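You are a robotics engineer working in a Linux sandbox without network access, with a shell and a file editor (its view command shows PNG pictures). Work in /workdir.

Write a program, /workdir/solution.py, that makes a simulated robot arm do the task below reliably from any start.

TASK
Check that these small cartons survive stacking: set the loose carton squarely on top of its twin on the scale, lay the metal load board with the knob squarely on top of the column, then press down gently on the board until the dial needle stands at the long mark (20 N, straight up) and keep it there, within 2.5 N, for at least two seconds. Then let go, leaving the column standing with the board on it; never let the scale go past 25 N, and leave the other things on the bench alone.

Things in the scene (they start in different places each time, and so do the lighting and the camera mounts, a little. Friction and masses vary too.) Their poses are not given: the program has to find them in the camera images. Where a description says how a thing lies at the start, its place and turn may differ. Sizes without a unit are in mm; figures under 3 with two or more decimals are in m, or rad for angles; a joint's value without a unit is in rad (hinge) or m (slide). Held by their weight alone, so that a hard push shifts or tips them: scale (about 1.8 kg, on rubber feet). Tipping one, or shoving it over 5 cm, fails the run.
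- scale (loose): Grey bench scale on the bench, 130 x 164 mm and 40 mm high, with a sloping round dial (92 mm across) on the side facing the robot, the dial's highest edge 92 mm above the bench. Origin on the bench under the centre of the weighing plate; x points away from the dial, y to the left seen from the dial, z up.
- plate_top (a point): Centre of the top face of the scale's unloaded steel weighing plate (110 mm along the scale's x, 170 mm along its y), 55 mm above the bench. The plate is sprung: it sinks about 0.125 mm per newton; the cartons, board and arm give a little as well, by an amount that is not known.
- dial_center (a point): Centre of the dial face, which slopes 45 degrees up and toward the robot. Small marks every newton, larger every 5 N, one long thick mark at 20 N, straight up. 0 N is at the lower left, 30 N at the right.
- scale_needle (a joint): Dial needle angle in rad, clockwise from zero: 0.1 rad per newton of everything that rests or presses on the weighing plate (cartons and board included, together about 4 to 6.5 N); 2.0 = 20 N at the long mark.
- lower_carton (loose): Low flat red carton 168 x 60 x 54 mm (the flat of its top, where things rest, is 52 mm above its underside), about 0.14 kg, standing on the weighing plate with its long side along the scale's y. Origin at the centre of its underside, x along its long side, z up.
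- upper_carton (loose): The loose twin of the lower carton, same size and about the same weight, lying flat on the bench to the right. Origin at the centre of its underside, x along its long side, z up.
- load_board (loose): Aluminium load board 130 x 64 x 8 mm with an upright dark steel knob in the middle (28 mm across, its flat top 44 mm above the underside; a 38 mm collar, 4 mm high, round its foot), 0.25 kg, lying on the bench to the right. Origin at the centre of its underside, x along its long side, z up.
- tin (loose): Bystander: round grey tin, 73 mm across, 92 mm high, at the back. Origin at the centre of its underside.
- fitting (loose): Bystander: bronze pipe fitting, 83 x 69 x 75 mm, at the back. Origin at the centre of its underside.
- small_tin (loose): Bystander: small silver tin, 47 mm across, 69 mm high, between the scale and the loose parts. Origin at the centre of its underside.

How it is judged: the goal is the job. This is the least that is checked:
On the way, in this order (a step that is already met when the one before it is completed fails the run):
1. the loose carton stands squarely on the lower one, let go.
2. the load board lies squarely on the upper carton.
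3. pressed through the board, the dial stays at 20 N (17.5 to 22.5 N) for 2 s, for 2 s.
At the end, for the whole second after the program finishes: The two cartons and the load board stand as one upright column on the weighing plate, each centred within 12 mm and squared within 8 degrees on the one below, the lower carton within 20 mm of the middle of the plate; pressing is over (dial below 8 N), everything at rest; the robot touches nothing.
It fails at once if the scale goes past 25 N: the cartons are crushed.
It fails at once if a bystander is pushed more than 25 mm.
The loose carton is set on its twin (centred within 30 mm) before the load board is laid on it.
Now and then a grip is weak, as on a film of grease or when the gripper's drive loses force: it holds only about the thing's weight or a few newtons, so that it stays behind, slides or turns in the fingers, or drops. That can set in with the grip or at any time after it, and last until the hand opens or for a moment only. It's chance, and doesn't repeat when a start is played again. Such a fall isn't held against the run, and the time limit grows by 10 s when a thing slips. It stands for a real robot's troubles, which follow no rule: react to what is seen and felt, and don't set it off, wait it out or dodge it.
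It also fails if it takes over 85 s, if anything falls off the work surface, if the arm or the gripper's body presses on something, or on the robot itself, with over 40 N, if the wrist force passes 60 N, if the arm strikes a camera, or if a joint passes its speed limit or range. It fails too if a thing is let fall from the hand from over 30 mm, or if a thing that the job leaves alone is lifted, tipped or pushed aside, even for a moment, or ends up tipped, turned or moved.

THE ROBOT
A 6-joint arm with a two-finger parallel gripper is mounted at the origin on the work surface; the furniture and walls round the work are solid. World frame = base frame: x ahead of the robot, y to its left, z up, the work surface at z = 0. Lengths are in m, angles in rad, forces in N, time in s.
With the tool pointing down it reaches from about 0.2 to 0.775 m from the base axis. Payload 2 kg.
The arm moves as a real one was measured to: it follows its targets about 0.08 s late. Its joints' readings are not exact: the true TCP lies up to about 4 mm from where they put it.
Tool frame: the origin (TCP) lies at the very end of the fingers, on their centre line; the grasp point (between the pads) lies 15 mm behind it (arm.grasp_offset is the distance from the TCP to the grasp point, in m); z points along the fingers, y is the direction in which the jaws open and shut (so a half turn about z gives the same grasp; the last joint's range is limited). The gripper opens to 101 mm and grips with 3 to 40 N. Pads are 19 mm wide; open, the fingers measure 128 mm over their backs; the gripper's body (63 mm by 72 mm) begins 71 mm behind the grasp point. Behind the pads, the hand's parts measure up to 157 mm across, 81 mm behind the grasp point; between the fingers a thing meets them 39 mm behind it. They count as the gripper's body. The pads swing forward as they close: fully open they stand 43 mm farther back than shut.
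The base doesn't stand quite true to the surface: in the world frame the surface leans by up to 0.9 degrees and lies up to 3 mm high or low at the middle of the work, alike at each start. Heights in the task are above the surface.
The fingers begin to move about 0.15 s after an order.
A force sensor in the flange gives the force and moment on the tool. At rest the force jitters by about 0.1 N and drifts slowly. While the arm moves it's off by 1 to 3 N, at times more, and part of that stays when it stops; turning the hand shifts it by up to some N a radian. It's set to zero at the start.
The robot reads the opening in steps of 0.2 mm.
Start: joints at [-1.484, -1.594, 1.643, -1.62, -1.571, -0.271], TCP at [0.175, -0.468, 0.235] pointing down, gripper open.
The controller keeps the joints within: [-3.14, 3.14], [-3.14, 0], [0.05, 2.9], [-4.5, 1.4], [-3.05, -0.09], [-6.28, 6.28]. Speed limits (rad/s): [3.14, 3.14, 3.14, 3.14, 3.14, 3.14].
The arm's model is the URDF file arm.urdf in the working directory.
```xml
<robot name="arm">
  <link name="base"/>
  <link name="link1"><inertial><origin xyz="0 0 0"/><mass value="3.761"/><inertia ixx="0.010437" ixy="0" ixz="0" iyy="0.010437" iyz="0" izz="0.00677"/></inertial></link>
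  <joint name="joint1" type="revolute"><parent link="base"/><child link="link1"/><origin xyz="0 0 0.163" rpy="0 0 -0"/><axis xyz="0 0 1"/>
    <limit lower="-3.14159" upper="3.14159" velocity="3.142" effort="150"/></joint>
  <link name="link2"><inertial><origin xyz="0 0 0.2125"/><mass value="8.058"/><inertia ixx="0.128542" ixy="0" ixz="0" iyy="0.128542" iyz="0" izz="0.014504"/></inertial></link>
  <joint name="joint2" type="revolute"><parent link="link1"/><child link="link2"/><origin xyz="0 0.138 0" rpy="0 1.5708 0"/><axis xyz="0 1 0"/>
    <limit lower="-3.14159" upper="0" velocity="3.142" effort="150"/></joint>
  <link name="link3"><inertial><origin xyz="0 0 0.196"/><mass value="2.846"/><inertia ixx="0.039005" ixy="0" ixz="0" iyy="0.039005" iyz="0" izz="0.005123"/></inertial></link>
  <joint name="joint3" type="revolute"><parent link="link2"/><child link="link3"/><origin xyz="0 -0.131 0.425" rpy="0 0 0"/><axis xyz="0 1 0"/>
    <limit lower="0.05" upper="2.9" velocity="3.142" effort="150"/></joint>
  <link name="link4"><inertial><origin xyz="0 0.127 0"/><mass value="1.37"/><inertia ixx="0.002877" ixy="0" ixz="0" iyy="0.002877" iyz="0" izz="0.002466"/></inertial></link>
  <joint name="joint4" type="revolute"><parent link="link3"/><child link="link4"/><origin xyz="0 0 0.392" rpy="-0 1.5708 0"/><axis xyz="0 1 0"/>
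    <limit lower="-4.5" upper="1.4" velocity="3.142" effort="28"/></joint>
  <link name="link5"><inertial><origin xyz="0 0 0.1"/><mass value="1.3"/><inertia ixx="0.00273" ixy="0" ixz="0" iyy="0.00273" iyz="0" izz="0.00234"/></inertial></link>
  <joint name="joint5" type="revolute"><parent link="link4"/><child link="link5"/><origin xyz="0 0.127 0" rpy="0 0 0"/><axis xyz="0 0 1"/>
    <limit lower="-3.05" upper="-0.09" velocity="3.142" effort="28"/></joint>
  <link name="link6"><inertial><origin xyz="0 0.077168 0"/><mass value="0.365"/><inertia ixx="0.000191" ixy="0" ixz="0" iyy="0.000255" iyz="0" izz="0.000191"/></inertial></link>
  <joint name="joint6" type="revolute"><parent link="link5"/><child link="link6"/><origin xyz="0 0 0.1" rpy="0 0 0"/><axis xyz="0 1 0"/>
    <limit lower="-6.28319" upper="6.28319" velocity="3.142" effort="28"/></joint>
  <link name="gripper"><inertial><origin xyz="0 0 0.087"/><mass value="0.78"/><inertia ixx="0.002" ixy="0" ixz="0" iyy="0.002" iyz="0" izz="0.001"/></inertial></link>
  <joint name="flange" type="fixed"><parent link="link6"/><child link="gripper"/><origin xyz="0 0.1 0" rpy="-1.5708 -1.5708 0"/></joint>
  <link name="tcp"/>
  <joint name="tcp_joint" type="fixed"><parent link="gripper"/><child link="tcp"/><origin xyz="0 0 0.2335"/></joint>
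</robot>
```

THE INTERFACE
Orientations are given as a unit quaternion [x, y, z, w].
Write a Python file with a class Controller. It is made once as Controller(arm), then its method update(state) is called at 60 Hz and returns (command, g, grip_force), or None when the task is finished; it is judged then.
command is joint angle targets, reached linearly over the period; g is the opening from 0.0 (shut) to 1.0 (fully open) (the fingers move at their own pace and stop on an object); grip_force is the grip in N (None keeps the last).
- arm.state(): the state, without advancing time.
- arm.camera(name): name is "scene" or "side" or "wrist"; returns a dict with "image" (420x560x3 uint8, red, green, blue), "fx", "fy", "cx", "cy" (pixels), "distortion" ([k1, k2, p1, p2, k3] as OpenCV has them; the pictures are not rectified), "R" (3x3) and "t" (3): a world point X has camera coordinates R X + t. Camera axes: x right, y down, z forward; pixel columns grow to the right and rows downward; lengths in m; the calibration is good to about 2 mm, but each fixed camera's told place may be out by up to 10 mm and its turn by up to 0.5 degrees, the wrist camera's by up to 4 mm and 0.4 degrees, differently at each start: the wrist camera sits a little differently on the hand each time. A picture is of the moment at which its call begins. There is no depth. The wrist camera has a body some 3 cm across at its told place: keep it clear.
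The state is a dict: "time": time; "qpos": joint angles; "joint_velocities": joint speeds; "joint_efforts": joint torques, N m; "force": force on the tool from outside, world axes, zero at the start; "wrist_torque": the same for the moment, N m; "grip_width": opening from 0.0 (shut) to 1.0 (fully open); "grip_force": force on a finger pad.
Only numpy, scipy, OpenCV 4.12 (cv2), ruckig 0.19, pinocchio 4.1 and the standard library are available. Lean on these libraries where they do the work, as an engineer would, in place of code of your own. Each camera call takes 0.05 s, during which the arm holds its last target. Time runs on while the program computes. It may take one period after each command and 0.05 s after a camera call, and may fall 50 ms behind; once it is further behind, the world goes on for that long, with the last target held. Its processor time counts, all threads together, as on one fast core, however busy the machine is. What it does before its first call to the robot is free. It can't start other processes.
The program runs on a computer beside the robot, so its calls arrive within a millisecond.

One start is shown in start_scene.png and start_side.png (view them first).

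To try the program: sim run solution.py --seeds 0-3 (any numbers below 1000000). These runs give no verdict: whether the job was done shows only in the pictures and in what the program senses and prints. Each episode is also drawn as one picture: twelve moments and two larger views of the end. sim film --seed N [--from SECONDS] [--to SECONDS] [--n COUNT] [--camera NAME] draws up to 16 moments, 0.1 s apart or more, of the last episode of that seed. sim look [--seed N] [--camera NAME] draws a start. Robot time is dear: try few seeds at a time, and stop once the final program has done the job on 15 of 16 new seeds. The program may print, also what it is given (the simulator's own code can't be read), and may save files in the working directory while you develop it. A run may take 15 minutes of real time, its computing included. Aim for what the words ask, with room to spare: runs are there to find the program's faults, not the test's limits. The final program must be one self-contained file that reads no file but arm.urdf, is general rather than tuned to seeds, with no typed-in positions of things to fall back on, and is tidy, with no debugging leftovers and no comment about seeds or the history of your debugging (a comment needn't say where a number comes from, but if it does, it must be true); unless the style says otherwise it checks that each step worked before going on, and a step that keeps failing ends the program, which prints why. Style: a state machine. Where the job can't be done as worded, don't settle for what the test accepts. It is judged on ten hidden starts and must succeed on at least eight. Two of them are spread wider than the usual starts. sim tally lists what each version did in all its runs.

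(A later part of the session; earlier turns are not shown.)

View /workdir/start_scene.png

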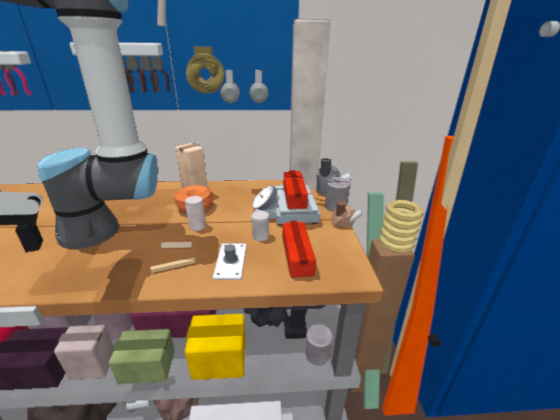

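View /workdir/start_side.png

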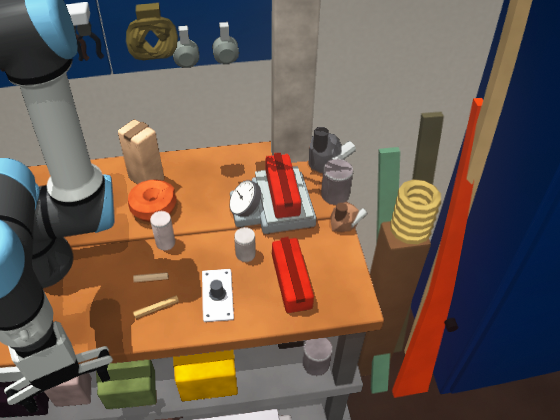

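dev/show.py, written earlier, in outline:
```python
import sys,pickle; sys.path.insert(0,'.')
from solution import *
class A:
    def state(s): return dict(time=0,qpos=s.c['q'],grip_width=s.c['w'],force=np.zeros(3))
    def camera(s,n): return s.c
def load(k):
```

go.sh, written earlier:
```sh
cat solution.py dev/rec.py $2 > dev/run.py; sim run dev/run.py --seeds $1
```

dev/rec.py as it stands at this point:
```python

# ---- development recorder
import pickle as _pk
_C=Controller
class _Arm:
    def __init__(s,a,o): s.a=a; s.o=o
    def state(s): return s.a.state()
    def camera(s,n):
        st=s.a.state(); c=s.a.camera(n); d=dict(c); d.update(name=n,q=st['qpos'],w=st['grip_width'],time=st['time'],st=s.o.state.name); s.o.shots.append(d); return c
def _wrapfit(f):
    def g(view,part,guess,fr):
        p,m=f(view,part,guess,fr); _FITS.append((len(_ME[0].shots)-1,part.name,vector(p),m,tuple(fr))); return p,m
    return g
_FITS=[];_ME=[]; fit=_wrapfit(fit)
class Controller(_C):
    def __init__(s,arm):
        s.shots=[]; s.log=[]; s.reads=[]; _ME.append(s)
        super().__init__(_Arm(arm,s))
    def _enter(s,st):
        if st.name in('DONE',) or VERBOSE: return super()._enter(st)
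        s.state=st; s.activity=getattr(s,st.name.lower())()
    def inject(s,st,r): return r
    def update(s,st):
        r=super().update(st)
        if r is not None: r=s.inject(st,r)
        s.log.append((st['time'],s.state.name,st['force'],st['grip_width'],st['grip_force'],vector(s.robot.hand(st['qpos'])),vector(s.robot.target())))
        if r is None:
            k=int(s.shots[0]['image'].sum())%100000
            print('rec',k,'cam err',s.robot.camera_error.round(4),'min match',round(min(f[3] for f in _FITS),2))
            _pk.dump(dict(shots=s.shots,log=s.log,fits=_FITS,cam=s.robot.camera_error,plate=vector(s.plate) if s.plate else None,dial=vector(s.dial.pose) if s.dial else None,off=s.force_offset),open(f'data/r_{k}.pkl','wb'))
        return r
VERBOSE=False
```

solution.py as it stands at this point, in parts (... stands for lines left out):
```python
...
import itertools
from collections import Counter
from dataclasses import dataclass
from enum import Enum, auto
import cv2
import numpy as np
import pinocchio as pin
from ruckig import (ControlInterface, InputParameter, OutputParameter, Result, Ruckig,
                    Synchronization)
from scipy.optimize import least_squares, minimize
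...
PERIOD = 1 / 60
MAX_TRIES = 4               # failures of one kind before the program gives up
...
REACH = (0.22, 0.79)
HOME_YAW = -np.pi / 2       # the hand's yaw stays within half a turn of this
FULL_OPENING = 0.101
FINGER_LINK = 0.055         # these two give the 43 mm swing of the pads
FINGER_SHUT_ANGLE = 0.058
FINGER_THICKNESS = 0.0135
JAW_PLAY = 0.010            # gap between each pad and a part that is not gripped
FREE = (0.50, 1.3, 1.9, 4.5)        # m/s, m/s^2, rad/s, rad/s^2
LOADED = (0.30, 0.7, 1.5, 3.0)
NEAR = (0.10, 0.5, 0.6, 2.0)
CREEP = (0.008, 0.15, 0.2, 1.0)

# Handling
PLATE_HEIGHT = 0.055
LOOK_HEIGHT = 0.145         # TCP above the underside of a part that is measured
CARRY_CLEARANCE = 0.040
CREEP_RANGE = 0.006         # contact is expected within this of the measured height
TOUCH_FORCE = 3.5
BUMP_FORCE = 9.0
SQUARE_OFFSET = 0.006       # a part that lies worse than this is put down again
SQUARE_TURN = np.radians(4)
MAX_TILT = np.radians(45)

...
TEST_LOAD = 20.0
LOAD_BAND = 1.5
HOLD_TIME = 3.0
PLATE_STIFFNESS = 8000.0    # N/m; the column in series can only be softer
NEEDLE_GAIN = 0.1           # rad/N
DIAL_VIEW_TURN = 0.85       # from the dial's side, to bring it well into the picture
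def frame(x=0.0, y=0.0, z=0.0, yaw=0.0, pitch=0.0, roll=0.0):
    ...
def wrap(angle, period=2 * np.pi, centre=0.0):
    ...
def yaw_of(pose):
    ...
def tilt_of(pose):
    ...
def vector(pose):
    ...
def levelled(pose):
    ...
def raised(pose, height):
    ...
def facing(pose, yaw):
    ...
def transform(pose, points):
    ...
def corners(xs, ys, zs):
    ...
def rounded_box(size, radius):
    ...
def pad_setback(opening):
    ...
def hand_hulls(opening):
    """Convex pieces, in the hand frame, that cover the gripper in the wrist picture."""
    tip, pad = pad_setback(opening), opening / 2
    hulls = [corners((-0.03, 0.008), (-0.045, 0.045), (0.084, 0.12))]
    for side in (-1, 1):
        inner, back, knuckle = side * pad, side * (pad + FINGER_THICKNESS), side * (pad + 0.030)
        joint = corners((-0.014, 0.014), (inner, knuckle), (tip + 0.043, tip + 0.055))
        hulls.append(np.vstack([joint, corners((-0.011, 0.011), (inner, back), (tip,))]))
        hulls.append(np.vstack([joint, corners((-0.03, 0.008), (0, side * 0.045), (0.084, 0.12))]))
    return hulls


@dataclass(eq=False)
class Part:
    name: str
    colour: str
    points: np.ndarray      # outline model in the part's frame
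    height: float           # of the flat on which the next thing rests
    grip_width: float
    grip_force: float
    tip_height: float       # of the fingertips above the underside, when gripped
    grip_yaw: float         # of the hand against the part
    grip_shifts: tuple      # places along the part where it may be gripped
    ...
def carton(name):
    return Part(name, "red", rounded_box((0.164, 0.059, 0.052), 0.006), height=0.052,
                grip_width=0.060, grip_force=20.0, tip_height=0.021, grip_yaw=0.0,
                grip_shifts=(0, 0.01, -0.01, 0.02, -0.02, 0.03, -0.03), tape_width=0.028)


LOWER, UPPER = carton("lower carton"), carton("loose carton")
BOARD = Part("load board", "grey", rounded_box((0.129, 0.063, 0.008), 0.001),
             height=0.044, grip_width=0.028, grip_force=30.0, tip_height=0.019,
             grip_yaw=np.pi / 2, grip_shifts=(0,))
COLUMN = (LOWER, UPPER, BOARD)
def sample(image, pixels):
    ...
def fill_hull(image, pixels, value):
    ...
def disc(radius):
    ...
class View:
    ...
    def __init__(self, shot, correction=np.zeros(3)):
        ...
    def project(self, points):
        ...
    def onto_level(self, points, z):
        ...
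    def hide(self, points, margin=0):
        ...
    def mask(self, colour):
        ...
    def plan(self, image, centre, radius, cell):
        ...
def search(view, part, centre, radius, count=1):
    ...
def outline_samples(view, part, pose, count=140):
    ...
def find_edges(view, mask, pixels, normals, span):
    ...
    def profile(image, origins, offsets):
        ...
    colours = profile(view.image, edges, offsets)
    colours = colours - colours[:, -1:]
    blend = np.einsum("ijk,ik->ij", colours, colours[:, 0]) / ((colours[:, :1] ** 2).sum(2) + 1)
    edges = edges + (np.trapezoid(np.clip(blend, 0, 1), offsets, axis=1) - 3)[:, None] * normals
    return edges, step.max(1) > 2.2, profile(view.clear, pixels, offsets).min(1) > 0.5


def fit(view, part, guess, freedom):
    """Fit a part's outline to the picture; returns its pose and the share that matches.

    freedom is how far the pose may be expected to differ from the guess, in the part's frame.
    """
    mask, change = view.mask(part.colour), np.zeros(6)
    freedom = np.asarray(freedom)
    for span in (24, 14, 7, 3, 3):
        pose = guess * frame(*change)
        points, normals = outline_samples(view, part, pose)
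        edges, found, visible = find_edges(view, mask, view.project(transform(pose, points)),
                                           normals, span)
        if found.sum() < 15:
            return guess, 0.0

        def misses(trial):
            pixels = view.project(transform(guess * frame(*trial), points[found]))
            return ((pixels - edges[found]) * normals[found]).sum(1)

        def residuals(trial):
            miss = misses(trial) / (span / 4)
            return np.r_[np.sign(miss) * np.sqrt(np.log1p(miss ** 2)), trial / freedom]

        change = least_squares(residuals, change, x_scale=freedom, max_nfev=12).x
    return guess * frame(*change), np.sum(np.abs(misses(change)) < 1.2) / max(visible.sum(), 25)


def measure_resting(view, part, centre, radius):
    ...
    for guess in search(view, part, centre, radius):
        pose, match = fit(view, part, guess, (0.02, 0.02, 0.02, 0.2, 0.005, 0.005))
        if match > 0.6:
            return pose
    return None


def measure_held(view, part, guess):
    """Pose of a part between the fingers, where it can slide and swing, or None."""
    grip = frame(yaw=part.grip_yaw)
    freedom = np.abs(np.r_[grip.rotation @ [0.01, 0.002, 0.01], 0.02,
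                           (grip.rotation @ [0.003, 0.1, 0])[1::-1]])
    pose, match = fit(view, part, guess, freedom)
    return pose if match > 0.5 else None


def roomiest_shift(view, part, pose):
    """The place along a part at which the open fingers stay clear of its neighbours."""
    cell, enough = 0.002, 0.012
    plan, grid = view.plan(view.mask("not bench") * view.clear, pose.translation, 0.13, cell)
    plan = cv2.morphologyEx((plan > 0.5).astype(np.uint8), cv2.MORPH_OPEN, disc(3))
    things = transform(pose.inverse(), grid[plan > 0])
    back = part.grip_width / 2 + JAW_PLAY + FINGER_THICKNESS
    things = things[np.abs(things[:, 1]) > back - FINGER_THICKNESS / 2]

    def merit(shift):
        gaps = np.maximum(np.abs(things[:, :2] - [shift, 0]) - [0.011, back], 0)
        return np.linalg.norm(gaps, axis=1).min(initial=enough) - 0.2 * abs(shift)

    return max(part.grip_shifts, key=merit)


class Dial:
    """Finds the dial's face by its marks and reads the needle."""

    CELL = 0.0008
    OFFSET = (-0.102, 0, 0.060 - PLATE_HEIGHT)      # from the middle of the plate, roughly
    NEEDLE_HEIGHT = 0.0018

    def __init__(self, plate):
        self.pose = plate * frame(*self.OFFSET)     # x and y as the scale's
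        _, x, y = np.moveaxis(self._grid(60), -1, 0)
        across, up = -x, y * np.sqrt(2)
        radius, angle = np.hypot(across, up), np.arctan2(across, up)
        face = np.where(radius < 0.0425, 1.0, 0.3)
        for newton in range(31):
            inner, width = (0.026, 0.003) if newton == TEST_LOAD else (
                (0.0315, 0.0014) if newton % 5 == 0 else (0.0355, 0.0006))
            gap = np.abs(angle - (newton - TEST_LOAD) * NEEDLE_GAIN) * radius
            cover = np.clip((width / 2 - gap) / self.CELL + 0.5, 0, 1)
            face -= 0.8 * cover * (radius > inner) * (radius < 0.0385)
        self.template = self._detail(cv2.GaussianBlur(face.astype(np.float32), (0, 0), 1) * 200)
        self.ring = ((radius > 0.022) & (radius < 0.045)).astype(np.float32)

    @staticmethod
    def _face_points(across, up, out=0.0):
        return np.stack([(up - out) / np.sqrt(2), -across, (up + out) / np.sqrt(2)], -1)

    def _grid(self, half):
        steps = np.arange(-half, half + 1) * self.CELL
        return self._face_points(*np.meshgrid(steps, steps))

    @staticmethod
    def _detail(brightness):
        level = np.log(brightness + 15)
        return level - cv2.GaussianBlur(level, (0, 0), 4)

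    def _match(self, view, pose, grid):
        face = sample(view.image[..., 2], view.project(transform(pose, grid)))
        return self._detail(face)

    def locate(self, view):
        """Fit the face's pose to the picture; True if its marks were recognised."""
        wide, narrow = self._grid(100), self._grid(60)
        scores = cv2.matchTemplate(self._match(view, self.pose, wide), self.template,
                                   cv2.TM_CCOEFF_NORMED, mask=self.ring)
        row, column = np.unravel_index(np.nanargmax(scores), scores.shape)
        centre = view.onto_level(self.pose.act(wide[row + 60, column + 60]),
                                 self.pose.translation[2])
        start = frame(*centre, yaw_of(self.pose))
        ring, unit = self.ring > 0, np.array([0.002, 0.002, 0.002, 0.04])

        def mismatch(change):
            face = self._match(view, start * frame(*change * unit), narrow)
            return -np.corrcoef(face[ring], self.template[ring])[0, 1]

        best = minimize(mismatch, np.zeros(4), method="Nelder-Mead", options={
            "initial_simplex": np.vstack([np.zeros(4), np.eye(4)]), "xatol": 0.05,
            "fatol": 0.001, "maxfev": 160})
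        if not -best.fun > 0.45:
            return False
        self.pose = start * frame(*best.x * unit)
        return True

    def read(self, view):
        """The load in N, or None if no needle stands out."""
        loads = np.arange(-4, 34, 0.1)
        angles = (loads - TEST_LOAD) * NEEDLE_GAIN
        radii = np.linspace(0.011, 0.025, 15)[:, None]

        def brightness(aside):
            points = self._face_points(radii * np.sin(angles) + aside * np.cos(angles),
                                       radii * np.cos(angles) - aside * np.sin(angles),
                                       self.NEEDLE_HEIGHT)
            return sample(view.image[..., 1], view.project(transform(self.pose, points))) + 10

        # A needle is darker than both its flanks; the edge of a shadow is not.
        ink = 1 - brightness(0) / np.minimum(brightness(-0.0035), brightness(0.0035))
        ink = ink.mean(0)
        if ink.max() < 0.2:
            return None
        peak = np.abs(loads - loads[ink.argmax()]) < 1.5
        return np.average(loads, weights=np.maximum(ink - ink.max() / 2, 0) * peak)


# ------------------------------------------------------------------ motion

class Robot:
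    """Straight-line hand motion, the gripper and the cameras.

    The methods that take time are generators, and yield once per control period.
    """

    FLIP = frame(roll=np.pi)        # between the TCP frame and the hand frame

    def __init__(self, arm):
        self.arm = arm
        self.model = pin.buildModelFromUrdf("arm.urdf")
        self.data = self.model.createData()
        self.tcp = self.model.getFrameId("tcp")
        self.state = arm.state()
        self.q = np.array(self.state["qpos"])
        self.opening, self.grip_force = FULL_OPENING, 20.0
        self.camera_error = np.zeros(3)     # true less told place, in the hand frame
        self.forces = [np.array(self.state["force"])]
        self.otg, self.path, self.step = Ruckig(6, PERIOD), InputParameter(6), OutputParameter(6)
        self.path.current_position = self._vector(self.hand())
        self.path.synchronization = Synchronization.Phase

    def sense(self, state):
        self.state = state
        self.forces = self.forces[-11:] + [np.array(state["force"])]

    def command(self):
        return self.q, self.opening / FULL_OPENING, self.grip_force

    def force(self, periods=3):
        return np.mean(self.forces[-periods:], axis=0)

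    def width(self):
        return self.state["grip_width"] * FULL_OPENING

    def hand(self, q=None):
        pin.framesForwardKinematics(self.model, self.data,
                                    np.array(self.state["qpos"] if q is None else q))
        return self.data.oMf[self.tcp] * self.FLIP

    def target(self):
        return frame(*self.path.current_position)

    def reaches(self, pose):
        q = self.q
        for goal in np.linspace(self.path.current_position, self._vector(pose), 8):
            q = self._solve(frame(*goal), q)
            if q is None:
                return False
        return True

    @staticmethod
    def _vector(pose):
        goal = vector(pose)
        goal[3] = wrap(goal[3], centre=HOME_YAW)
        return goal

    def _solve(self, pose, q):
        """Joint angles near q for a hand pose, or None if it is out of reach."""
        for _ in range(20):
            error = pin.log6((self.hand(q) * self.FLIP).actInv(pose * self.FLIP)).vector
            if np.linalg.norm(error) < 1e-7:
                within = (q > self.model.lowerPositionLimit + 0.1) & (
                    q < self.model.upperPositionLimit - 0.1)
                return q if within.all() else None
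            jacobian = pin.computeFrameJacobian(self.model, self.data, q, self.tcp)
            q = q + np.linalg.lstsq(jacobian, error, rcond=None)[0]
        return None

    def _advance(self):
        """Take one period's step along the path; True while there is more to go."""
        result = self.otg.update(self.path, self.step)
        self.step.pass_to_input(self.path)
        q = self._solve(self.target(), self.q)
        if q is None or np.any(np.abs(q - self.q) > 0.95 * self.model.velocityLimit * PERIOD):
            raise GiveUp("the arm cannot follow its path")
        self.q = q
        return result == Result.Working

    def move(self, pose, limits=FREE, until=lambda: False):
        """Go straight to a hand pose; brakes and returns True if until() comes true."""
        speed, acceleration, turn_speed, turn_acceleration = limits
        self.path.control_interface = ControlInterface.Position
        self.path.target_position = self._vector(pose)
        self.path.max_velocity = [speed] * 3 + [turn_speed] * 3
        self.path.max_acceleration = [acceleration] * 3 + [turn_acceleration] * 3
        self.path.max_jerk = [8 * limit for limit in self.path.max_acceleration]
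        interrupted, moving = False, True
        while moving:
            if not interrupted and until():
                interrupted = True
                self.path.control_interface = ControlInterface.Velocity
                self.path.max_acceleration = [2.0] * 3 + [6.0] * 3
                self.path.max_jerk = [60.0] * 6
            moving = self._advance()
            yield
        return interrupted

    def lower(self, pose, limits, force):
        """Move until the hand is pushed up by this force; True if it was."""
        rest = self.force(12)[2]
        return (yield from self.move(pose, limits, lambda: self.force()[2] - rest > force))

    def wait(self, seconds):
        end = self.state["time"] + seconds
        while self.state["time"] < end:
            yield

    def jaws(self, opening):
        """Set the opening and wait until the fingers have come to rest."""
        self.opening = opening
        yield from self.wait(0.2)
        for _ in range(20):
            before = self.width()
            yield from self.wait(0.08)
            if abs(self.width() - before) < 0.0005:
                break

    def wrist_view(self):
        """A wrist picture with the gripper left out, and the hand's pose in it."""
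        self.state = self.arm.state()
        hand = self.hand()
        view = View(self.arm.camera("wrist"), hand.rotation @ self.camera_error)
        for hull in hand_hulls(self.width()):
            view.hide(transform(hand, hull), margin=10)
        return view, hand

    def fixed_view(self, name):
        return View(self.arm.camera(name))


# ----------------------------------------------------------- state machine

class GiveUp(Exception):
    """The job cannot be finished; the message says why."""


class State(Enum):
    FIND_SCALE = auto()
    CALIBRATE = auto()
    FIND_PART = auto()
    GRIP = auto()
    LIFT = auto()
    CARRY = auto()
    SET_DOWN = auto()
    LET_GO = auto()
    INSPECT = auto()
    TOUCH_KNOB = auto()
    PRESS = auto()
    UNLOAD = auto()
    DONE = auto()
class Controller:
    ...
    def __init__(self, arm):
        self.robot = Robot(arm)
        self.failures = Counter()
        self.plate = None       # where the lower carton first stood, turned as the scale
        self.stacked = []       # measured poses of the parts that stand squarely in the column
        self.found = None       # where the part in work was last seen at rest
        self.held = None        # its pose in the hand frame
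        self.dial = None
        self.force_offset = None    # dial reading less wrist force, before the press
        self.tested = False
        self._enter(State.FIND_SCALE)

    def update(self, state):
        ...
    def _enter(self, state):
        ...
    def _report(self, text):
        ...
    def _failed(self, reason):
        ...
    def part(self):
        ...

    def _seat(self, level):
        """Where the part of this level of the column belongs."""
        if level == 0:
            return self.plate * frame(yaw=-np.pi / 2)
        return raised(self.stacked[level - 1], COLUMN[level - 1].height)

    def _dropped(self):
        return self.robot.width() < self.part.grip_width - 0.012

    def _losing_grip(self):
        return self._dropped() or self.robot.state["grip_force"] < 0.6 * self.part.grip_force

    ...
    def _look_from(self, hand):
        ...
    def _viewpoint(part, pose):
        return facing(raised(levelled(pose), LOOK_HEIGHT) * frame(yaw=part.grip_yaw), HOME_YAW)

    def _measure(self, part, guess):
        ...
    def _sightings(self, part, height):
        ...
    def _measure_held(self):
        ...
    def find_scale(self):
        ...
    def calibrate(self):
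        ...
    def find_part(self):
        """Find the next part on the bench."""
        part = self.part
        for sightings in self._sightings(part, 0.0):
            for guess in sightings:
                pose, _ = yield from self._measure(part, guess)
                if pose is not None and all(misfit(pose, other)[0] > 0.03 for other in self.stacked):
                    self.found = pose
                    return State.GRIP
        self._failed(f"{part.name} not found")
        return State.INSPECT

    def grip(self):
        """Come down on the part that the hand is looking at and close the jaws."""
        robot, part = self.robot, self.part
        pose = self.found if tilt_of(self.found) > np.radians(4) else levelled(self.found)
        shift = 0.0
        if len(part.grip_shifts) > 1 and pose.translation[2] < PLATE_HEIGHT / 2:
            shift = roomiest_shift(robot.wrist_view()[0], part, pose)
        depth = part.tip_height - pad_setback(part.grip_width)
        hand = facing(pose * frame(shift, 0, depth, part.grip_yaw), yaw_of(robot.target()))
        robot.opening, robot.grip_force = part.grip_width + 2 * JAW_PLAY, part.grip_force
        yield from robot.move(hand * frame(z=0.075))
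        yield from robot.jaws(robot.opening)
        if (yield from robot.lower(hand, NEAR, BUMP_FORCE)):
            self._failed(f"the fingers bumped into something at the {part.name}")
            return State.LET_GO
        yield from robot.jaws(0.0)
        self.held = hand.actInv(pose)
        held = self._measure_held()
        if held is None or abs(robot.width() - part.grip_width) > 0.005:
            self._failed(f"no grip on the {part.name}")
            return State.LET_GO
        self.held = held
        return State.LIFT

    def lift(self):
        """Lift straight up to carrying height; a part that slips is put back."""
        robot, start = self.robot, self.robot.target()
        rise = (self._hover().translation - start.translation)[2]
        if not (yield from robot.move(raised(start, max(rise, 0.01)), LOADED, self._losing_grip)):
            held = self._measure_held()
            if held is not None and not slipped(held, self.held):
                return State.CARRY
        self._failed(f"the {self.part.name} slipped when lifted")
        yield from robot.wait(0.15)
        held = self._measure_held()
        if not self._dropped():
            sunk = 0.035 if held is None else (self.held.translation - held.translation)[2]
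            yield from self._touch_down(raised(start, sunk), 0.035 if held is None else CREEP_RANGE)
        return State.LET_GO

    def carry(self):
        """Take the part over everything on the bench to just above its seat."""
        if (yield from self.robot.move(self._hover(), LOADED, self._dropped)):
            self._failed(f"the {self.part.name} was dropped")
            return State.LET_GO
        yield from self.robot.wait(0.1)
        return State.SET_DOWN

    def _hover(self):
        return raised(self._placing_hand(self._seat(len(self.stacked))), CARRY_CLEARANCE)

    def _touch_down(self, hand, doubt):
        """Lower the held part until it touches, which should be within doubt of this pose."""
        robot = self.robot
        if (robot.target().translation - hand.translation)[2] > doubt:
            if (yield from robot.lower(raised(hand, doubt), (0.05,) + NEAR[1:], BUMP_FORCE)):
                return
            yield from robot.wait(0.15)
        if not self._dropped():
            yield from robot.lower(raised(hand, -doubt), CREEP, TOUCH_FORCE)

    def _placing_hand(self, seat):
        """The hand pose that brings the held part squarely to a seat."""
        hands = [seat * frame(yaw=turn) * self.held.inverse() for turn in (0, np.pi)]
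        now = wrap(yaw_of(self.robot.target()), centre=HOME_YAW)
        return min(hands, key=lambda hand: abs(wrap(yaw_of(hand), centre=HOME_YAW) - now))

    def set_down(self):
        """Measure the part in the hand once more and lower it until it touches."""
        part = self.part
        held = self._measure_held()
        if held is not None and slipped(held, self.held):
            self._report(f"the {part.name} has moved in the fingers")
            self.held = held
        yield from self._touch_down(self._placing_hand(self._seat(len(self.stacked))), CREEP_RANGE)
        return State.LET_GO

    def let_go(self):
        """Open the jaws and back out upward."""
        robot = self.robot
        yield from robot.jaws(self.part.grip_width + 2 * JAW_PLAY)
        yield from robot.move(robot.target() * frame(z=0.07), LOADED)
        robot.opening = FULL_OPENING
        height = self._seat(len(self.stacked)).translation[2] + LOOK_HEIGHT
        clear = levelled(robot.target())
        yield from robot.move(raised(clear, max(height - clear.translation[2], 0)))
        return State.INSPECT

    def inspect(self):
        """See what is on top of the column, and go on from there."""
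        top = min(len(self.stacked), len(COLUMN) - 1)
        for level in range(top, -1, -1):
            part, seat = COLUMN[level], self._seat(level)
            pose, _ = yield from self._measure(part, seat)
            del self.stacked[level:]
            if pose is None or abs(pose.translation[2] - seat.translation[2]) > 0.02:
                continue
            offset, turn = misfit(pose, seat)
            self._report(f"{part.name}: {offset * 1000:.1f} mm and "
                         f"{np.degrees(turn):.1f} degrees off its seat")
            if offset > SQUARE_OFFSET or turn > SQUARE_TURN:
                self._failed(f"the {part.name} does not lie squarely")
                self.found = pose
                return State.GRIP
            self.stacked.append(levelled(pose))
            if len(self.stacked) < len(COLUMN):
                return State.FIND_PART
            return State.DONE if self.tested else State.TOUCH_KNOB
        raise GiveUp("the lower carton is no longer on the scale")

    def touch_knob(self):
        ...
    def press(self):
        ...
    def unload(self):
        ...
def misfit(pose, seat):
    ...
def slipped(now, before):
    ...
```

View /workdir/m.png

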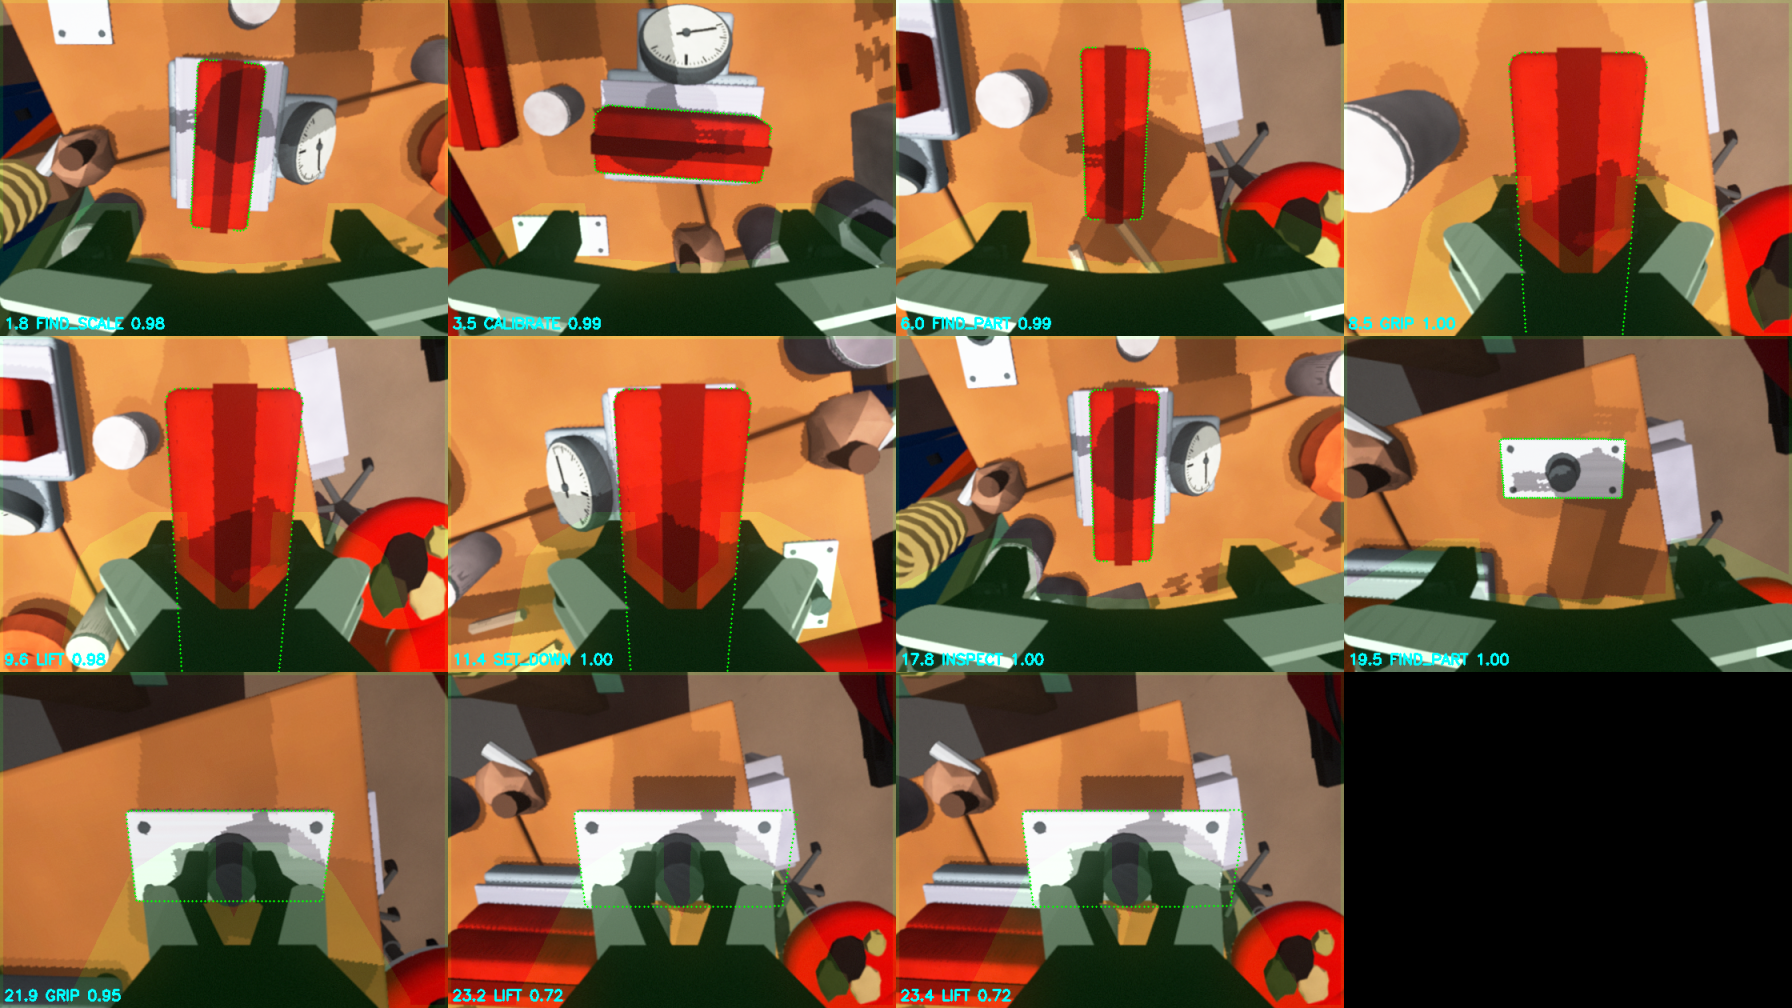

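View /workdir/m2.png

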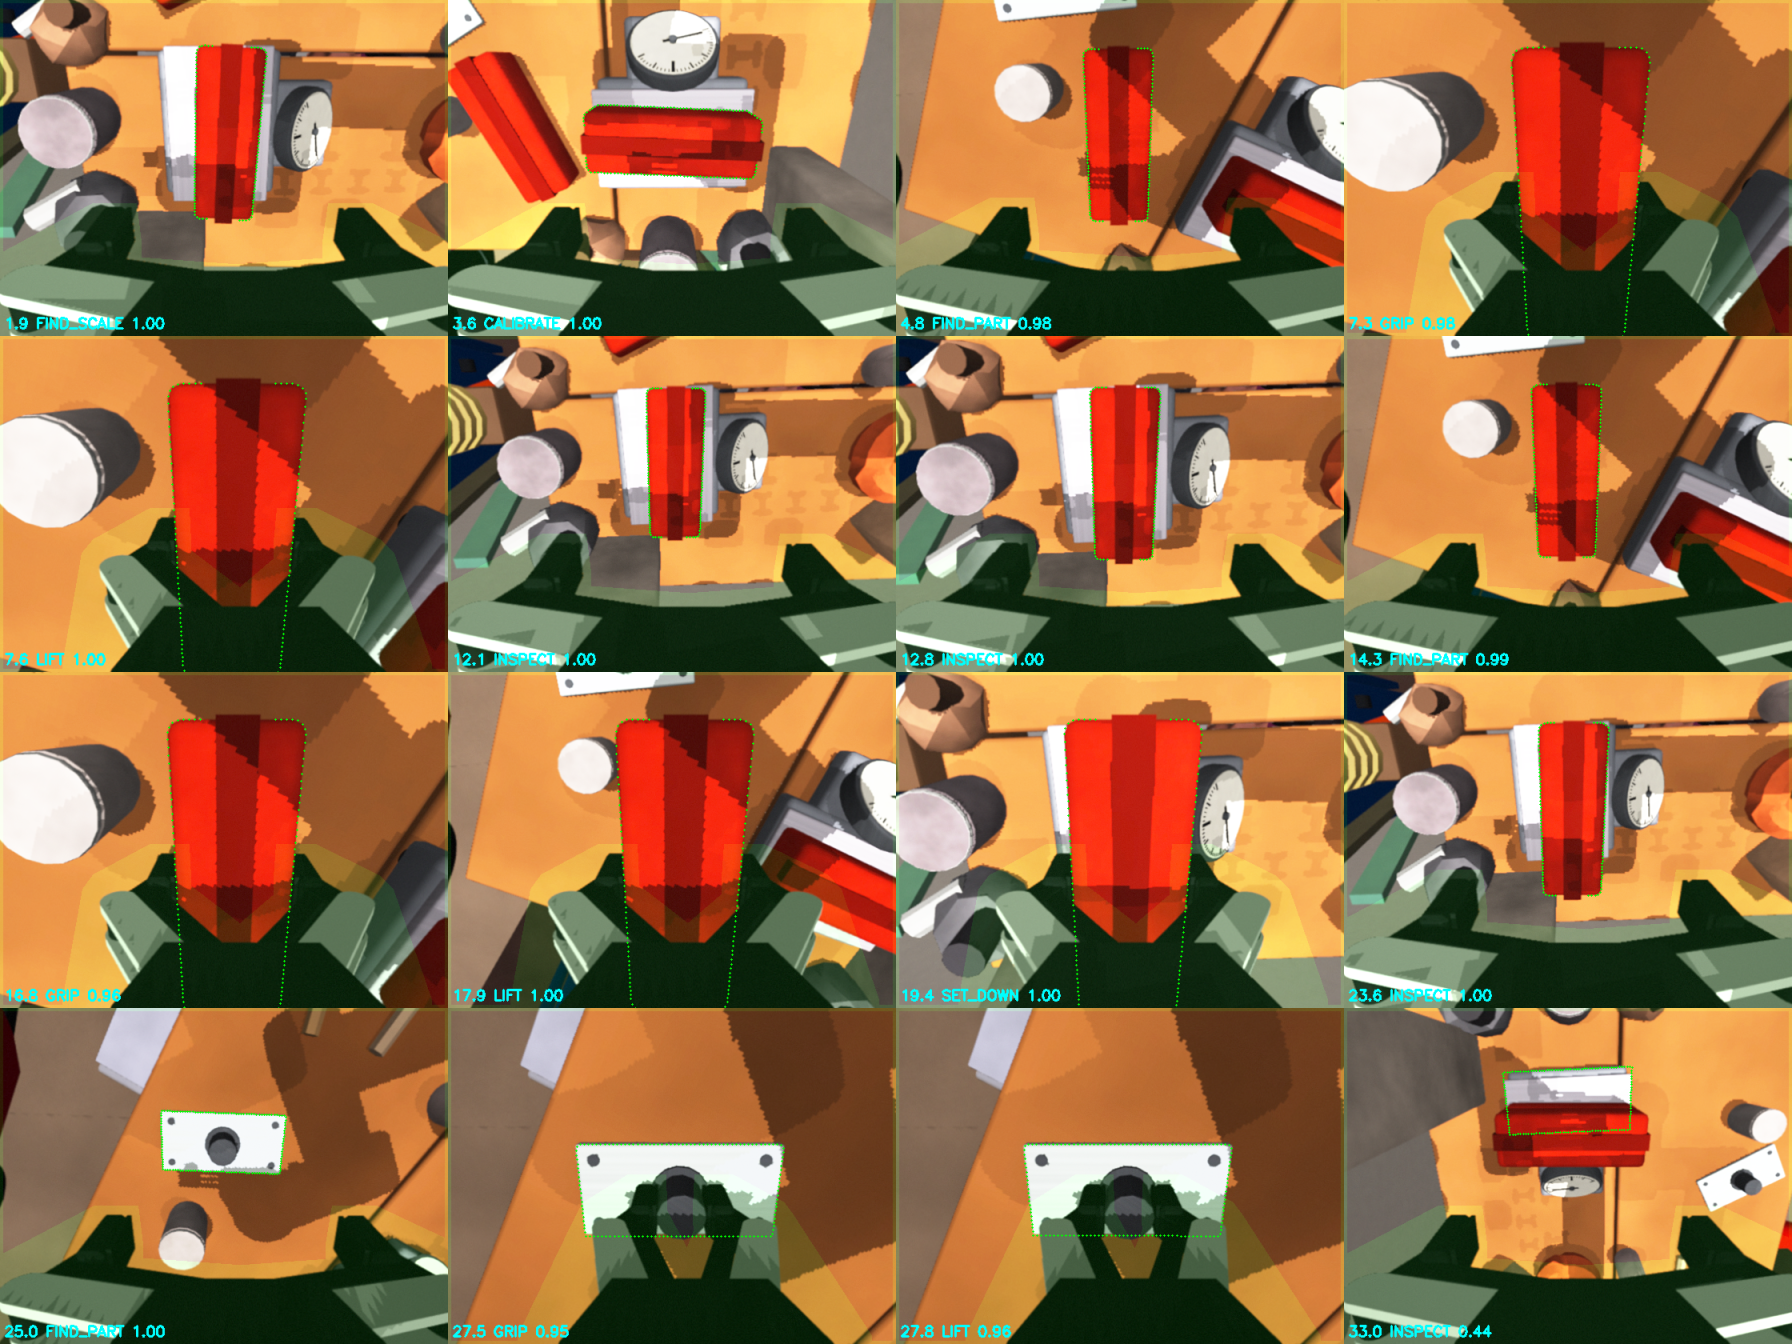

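```bash
cd /workdir; python - <<'E'
exec(open('dev/ed.py').read())
rep("def fit(view, part, guess, freedom):","def fit(view, part, guess, freedom, spans=(24, 14, 7, 3, 3)):")
rep("for span in (24, 14, 7, 3, 3):","for span in spans:")
rep('''    return guess * frame(*change), np.sum(np.abs(misses(change)) < 1.2) / max(visible.sum(), 25)
''','''    pose = guess * frame(*change)
    inside = np.zeros(mask.shape, np.float32)
    fill_hull(inside, view.project(transform(pose, part.points)), 1)
    filled = np.sum(inside * view.clear * mask) / (np.sum(inside * view.clear) + 1)
    return pose, filled * np.sum(np.abs(misses(change)) < 1.2) / max(visible.sum(), 25)
''')
between("def measure_held","def roomiest_shift",'''def measure_held(view, part, guess):
    """Pose of a part between the fingers, or None.

    The jaws fix it sideways, but it can slide down and swing about their axis.
    """
    grip = frame(yaw=part.grip_yaw)
    freedom = np.abs(np.r_[grip.rotation @ [0.005, 0.0002, 0.005], 0.01,
                           (grip.rotation @ [0.001, 0.03, 0])[1::-1]])
    best, best_match = None, 0.4
    for swing, slide in itertools.product((0, 0.25, -0.25), (0, 0.012, 0.024)):
        moved = grip * frame(z=part.tip_height - slide, pitch=swing) * frame(z=-part.tip_height)
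        pose, match = fit(view, part, guess * moved * grip.inverse(), freedom, (8, 5, 3))
        if match > best_match + 0.1:
            best, best_match = pose, match
        if best_match > 0.75:
            break
    return best


''')
rep('''    grip_shifts: tuple ''','''    camera_side: float      # of two equal grips, the one whose yaw is nearer this is taken
    grip_shifts: tuple ''')
rep('''tip_height=0.021, grip_yaw=0.0,
                grip_shifts''','''tip_height=0.021, grip_yaw=0.0,
                camera_side=HOME_YAW,
                grip_shifts''')
rep("grip_yaw=np.pi / 2, grip_shifts=(0,))","grip_yaw=np.pi / 2, camera_side=HOME_YAW - np.pi / 4, grip_shifts=(0,))")
rep('''        return facing(raised(levelled(pose), LOOK_HEIGHT) * frame(yaw=part.grip_yaw), HOME_YAW)
''','''        above = raised(levelled(pose), LOOK_HEIGHT)
        return facing(above * frame(yaw=part.grip_yaw), part.camera_side)
''')
between("    def lift(self):","    def carry",'''    def lift(self):
        """Lift straight up to carrying height and see that the part has come along."""
        robot = self.robot
        rise = (self._hover().translation - robot.target().translation)[2]
        top = raised(robot.target(), max(rise, 0.01))
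        if not (yield from robot.move(top, LOADED, self._losing_grip)):
            held = self._measure_held()
            if not self._losing_grip() and (held is None or not slipped(held, self.held)):
                return State.CARRY
        self._failed(f"the grip on the {self.part.name} gave way")
        return State.PUT_BACK

    def put_back(self):
        """Set a slipping part down where it was picked up, to grip it anew."""
        robot = self.robot
        floor = self.gripped_at.translation[2]
        if robot.target().translation[2] > floor + SLIDE_RANGE:
            yield from robot.move(raised(self.gripped_at, SLIDE_RANGE), LOADED, self._dropped)
        if robot.target().translation[2] > floor + 0.002 and not self._dropped():
            yield from robot.wait(0.15)
            yield from robot.lower(self.gripped_at, (0.015,) + CREEP[1:], TOUCH_FORCE)
        yield from self._open_and_rise(self.found)
        pose, _ = yield from self._measure(self.part, self.found)
        if pose is None or self._is_stacked(pose):
            return State.INSPECT
        self.found = pose
        return State.GRIP

''')
between("    def _touch_down","    def set_down",'''    def _placing_hand(self, seat):
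        """The hand pose that brings the held part squarely to a seat."""
        hands = [seat * frame(yaw=turn) * self.held.inverse() for turn in (0, np.pi)]
        return min(hands, key=lambda hand: abs(wrap(yaw_of(hand) - self.part.camera_side)))

''')
between("    def set_down","    def inspect",'''    def set_down(self):
        """Measure the part in the hand once more and lower it until it touches."""
        robot, seat = self.robot, self._seat(len(self.stacked))
        held = self._measure_held()
        if held is not None and slipped(held, self.held):
            self._report(f"the {self.part.name} has moved in the fingers")
            self.held = held
        hand = self._placing_hand(seat)
        touched = yield from robot.lower(raised(hand, CREEP_RANGE), APPROACH, BUMP_FORCE)
        if not touched and not self._dropped():
            yield from robot.wait(0.15)
            yield from robot.lower(raised(hand, -CREEP_RANGE), CREEP, TOUCH_FORCE)
        return State.LET_GO

    def let_go(self):
        """Open the jaws and back out upward."""
        yield from self._open_and_rise(self._seat(len(self.stacked)))
        return State.INSPECT

    def _open_and_rise(self, pose):
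        """Let go and rise to the height from which a part at this pose is measured."""
        robot = self.robot
        yield from robot.jaws(self.part.grip_width + 2 * JAW_PLAY)
        yield from robot.move(robot.target() * frame(z=0.07))
        robot.opening = FULL_OPENING
        rise = (pose.translation - robot.target().translation)[2] + LOOK_HEIGHT
        yield from robot.move(raised(levelled(robot.target()), max(rise, 0)))

''')
rep("    CARRY = auto()","    PUT_BACK = auto()\n    CARRY = auto()")
rep("CREEP = (","APPROACH = (0.05, 0.5, 0.6, 2.0)\nCREEP = (")
rep("CREEP_RANGE = ","SLIDE_RANGE = 0.035         # a part that slides farther than this has left the fingers\nCREEP_RANGE = ")
rep("        self.held = None        # its pose in the hand frame\n","        self.gripped_at = None  # the hand's pose when it closed on it\n        self.held = None        # its pose in the hand frame\n")
rep("        self.held = hand.actInv(pose)\n","        self.gripped_at, self.held = hand, hand.actInv(pose)\n")
rep("if pose is not None and all(misfit(pose, other)[0] > 0.03 for other in self.stacked):","if pose is not None and not self._is_stacked(pose):")
rep("    def _dropped(self):",'''    def _is_stacked(self, pose):
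        return any(np.linalg.norm(pose.translation - other.translation) < 0.025
                   for other in self.stacked)

    def _dropped(self):''')
E
sed -i 's/def g(view,part,guess,fr):/def g(view,part,guess,fr,*a):/; s/f(view,part,guess,fr);/f(view,part,guess,fr,*a);/' dev/rec.py
cat > dev/held.py <<'E'
import sys; sys.path.insert(0,'dev')
from show import *
import time
for k in sys.argv[1:]:
    d,view=load(k); seen=set()
    for i,n,p,m,fr in d['fits']:
        c=d['shots'][i]
        if c['st'] in('GRIP','LIFT','SET_DOWN') and i not in seen and c['time']<40:
            seen.add(i); v,h=view(i); part=[q for q in COLUMN if q.name==n][0]
            if c['st']=='GRIP': H=h.actInv(frame(*p))
            t=time.process_time(); P=measure_held(v,part,h*H); print(k,c['st'],n,None if P is None else (vector(H.actInv(h.actInv(P))),slipped(h.actInv(P),H)),round(time.process_time()-t,2))
E
python dev/held.py 19148 49734 20752 92144 33424
cat > dev/inj.py <<'E'

# forced drop in the dev harness: opens the jaws part-way through a carry
_R=Controller
class Controller(_R):
    done=False; until=-1; p0=None
    def inject(s,st,r):
        if not s.done and s.state.name=='CARRY' and s.part is WHICH:
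            d=np.linalg.norm((s.robot.hand().translation-s.stacked[0].translation)[:2])
            if s.p0 is None: s.p0=DIST[int(s.shots[0]['image'].sum())%100000%len(DIST)]
            if d<s.p0+0.04: s.done=True; s.until=st['time']+.45; print('inject',s.p0,st['time'])
        if st['time']<s.until: return r[0],(WHICH.grip_width+.006)/.101,r[2]
        return r
    def update(s,st):
        if s.done and s.state.name=='FIND_PART' and s.part is not WHICH or s.done and s.state.name=='TOUCH_KNOB': s.state=State.DONE; print('recovered')
        return super().update(st)
E
(cat dev/inj.py; echo "WHICH=UPPER; DIST=[.04,.08,.12,.16]") > dev/i1.py; sh dev/go.sh 4,6,7,8 dev/i1.py
```

```text
19148 GRIP loose carton (array([-0.    , -0.    , -0.    , -0.0001, -0.    ,  0.    ]), np.False_) 0.04
19148 LIFT loose carton (array([-0.    ,  0.0001, -0.0002, -0.002 , -0.0006, -0.0001]), np.False_) 0.03
19148 SET_DOWN loose carton (array([-0.0004,  0.0001, -0.0233, -0.003 ,  0.0094, -0.0001]), np.True_) 0.04
19148 GRIP load board (array([-0.    ,  0.0013,  0.0022, -0.0005,  0.    , -0.0023]), np.False_) 0.03
19148 LIFT load board (array([-0.    ,  0.0013,  0.0023, -0.0025, -0.    , -0.0041]), np.False_) 0.03
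19148 SET_DOWN load board (array([-0.    ,  0.001 ,  0.0024,  0.0038,  0.    ,  0.0059]), np.False_) 0.03
49734 GRIP loose carton (array([-0.    , -0.    , -0.    , -0.0002, -0.0001,  0.    ]), np.False_) 0.02
49734 LIFT loose carton (array([ 0.0004,  0.    ,  0.0005,  0.0006, -0.0078, -0.    ]), np.False_) 0.03
49734 SET_DOWN loose carton (array([ 0.0005,  0.0001, -0.0001,  0.0005, -0.0065, -0.0001]), np.False_) 0.03
49734 GRIP load board (array([-0.    ,  0.0004, -0.    ,  0.002 ,  0.    , -0.0011]), np.False_) 0.03
49734 LIFT load board (array([-0.    ,  0.0002,  0.0004,  0.0045, -0.    ,  0.0105]), np.False_) 0.24
49734 LIFT load board (array([-0.    ,  0.0001,  0.0004,  0.0038,  0.    ,  0.0092]), np.False_) 0.3
49734 GRIP load board (array([ 0.    , -0.    , -0.    , -0.0044,  0.    , -0.0004]), np.False_) 0.03
49734 LIFT load board (array([-0.    , -0.0003,  0.0006, -0.0046,  0.    ,  0.0052]), np.False_) 0.3
49734 LIFT load board (array([-0.    , -0.0002,  0.0004, -0.0048,  0.    ,  0.0057]), np.False_) 0.28
20752 GRIP loose carton (array([-0.    , -0.    , -0.    , -0.0002,  0.0006,  0.    ]), np.False_) 0.03
20752 LIFT loose carton (array([-0.0001, -0.0001,  0.0002, -0.0022,  0.0002,  0.0001]), np.False_) 0.02
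20752 SET_DOWN loose carton (array([ 0.0005, -0.    ,  0.0006,  0.0001, -0.0089,  0.    ]), np.False_) 0.02
20752 GRIP load board (array([-0.    ,  0.0001,  0.    ,  0.0018, -0.    ,  0.0008]), np.False_) 0.03
20752 LIFT load board (array([-0.0001, -0.    ,  0.0002, -0.0002,  0.    ,  0.0109]), np.False_) 0.02
20752 LIFT load board (array([-0.0001, -0.    ,  0.0002,  0.0018,  0.    ,  0.0134]), np.False_) 0.03
20752 GRIP load board (array([-0.    ,  0.0001,  0.    ,  0.0017, -0.    ,  0.0006]), np.False_) 0.03
20752 LIFT load board (array([-0.0001, -0.0001,  0.0003,  0.0014,  0.    ,  0.0132]), np.False_) 0.03
20752 LIFT load board (array([-0.0001, -0.0001,  0.0002,  0.0018,  0.    ,  0.0133]), np.False_) 0.03
92144 GRIP loose carton (array([-0.    ,  0.    , -0.    ,  0.    ,  0.0001, -0.    ]), np.False_) 0.03
92144 LIFT loose carton (array([ 0.0001,  0.    , -0.0001,  0.0012, -0.0023, -0.    ]), np.False_) 0.02
92144 SET_DOWN loose carton (array([ 0.0006,  0.0001,  0.0002, -0.0001, -0.0096, -0.0001]), np.False_) 0.03
92144 GRIP load board (array([ 0.    ,  0.    ,  0.    , -0.0003,  0.    ,  0.0002]), np.False_) 0.03
92144 LIFT load board (array([ 0.    , -0.0001,  0.0001,  0.0009, -0.    ,  0.0017]), np.False_) 0.03
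92144 SET_DOWN load board (array([-0.    , -0.0001, -0.0001,  0.01  , -0.    ,  0.0015]), np.False_) 0.02
33424 GRIP loose carton (array([ 0.    , -0.    ,  0.    , -0.    , -0.0006,  0.    ]), np.False_) 0.03
33424 LIFT loose carton (array([-0.0001, -0.    , -0.0022,  0.0045,  0.0049,  0.    ]), np.False_) 0.04
33424 SET_DOWN loose carton (array([ 0.0004,  0.0001, -0.0024,  0.0041, -0.0036, -0.0001]), np.False_) 0.03
33424 GRIP load board (array([ 0.    , -0.    , -0.    , -0.0014,  0.    ,  0.0005]), np.False_) 0.04
33424 LIFT load board (array([-0.0001, -0.0004,  0.0002, -0.0047,  0.0001, -0.0092]), np.False_) 0.03
33424 SET_DOWN load board (array([ 0.0001, -0.0004,  0.0005,  0.0013,  0.    ,  0.0017]), np.False_) 0.03
seed 4: ran (42.68 s)
  peaks (forces smoothed over 0.04 s; joint_speed as a share of its limit): {'wrist_N': 3.52, 'joint_speed': 0.68}
  printed:
    inject 0.12 10.3667
     11.3 s  the loose carton was dropped
     14.4 s  lower carton: 1.6 mm and 0.1 degrees off its seat
     19.6 s  loose carton not found
     21.6 s  lower carton: 1.6 mm and 0.1 degrees off its seat
     26.9 s  loose carton not found
     28.8 s  lower carton: 1.6 mm and 0.1 degrees off its seat
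     34.1 s  loose carton not found
     36.1 s  lower carton: 1.6 mm and 0.1 degrees off its seat
     41.3 s  loose carton not found
     41.3 s  giving up in FIND_PART: loose carton not found, 4 times
    rec 49734 cam err [-0.0005 -0.0005  0.    ] min match 0.18
seed 6: ran (15.05 s)
  peaks (forces smoothed over 0.04 s; joint_speed as a share of its limit): {'wrist_N': 32.49, 'joint_speed': 0.62}
  printed:
    inject 0.12 9.3333
     13.7 s  giving up in INSPECT: the lower carton is no longer on the scale
    rec 13054 cam err [-0.0002  0.0009  0.    ] min match 0.4
seed 7: ran (22.75 s, 0.05 s of it while the program computed)
  peaks (forces smoothed over 0.04 s; joint_speed as a share of its limit): {'wrist_N': 47.13, 'joint_speed': 0.67}
  printed:
    inject 0.04 9.2333
     13.3 s  loose carton: 18.9 mm and 5.8 degrees off its seat
     13.3 s  the loose carton does not lie squarely
     21.3 s  loose carton: 0.2 mm and 0.1 degrees off its seat
    recovered
    rec 33424 cam err [ 0.0001 -0.0007  0.    ] min match 0.0
seed 8: stopped at 13.05 s: the force at the wrist passed 60 N (13.05 s)
  peaks (forces smoothed over 0.04 s; joint_speed as a share of its limit): {'wrist_N': 60.12, 'joint_speed': 0.7}
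  printed:
    inject 0.04 11.95
seed 4 drawn, picture: /workdir/pics/film_14_4.png
seed 6 drawn, picture: /workdir/pics/film_14_6.png
seed 7 drawn, picture: /workdir/pics/film_14_7.png
seed 8 drawn, picture: /workdir/pics/film_14_8.png
4 run
```

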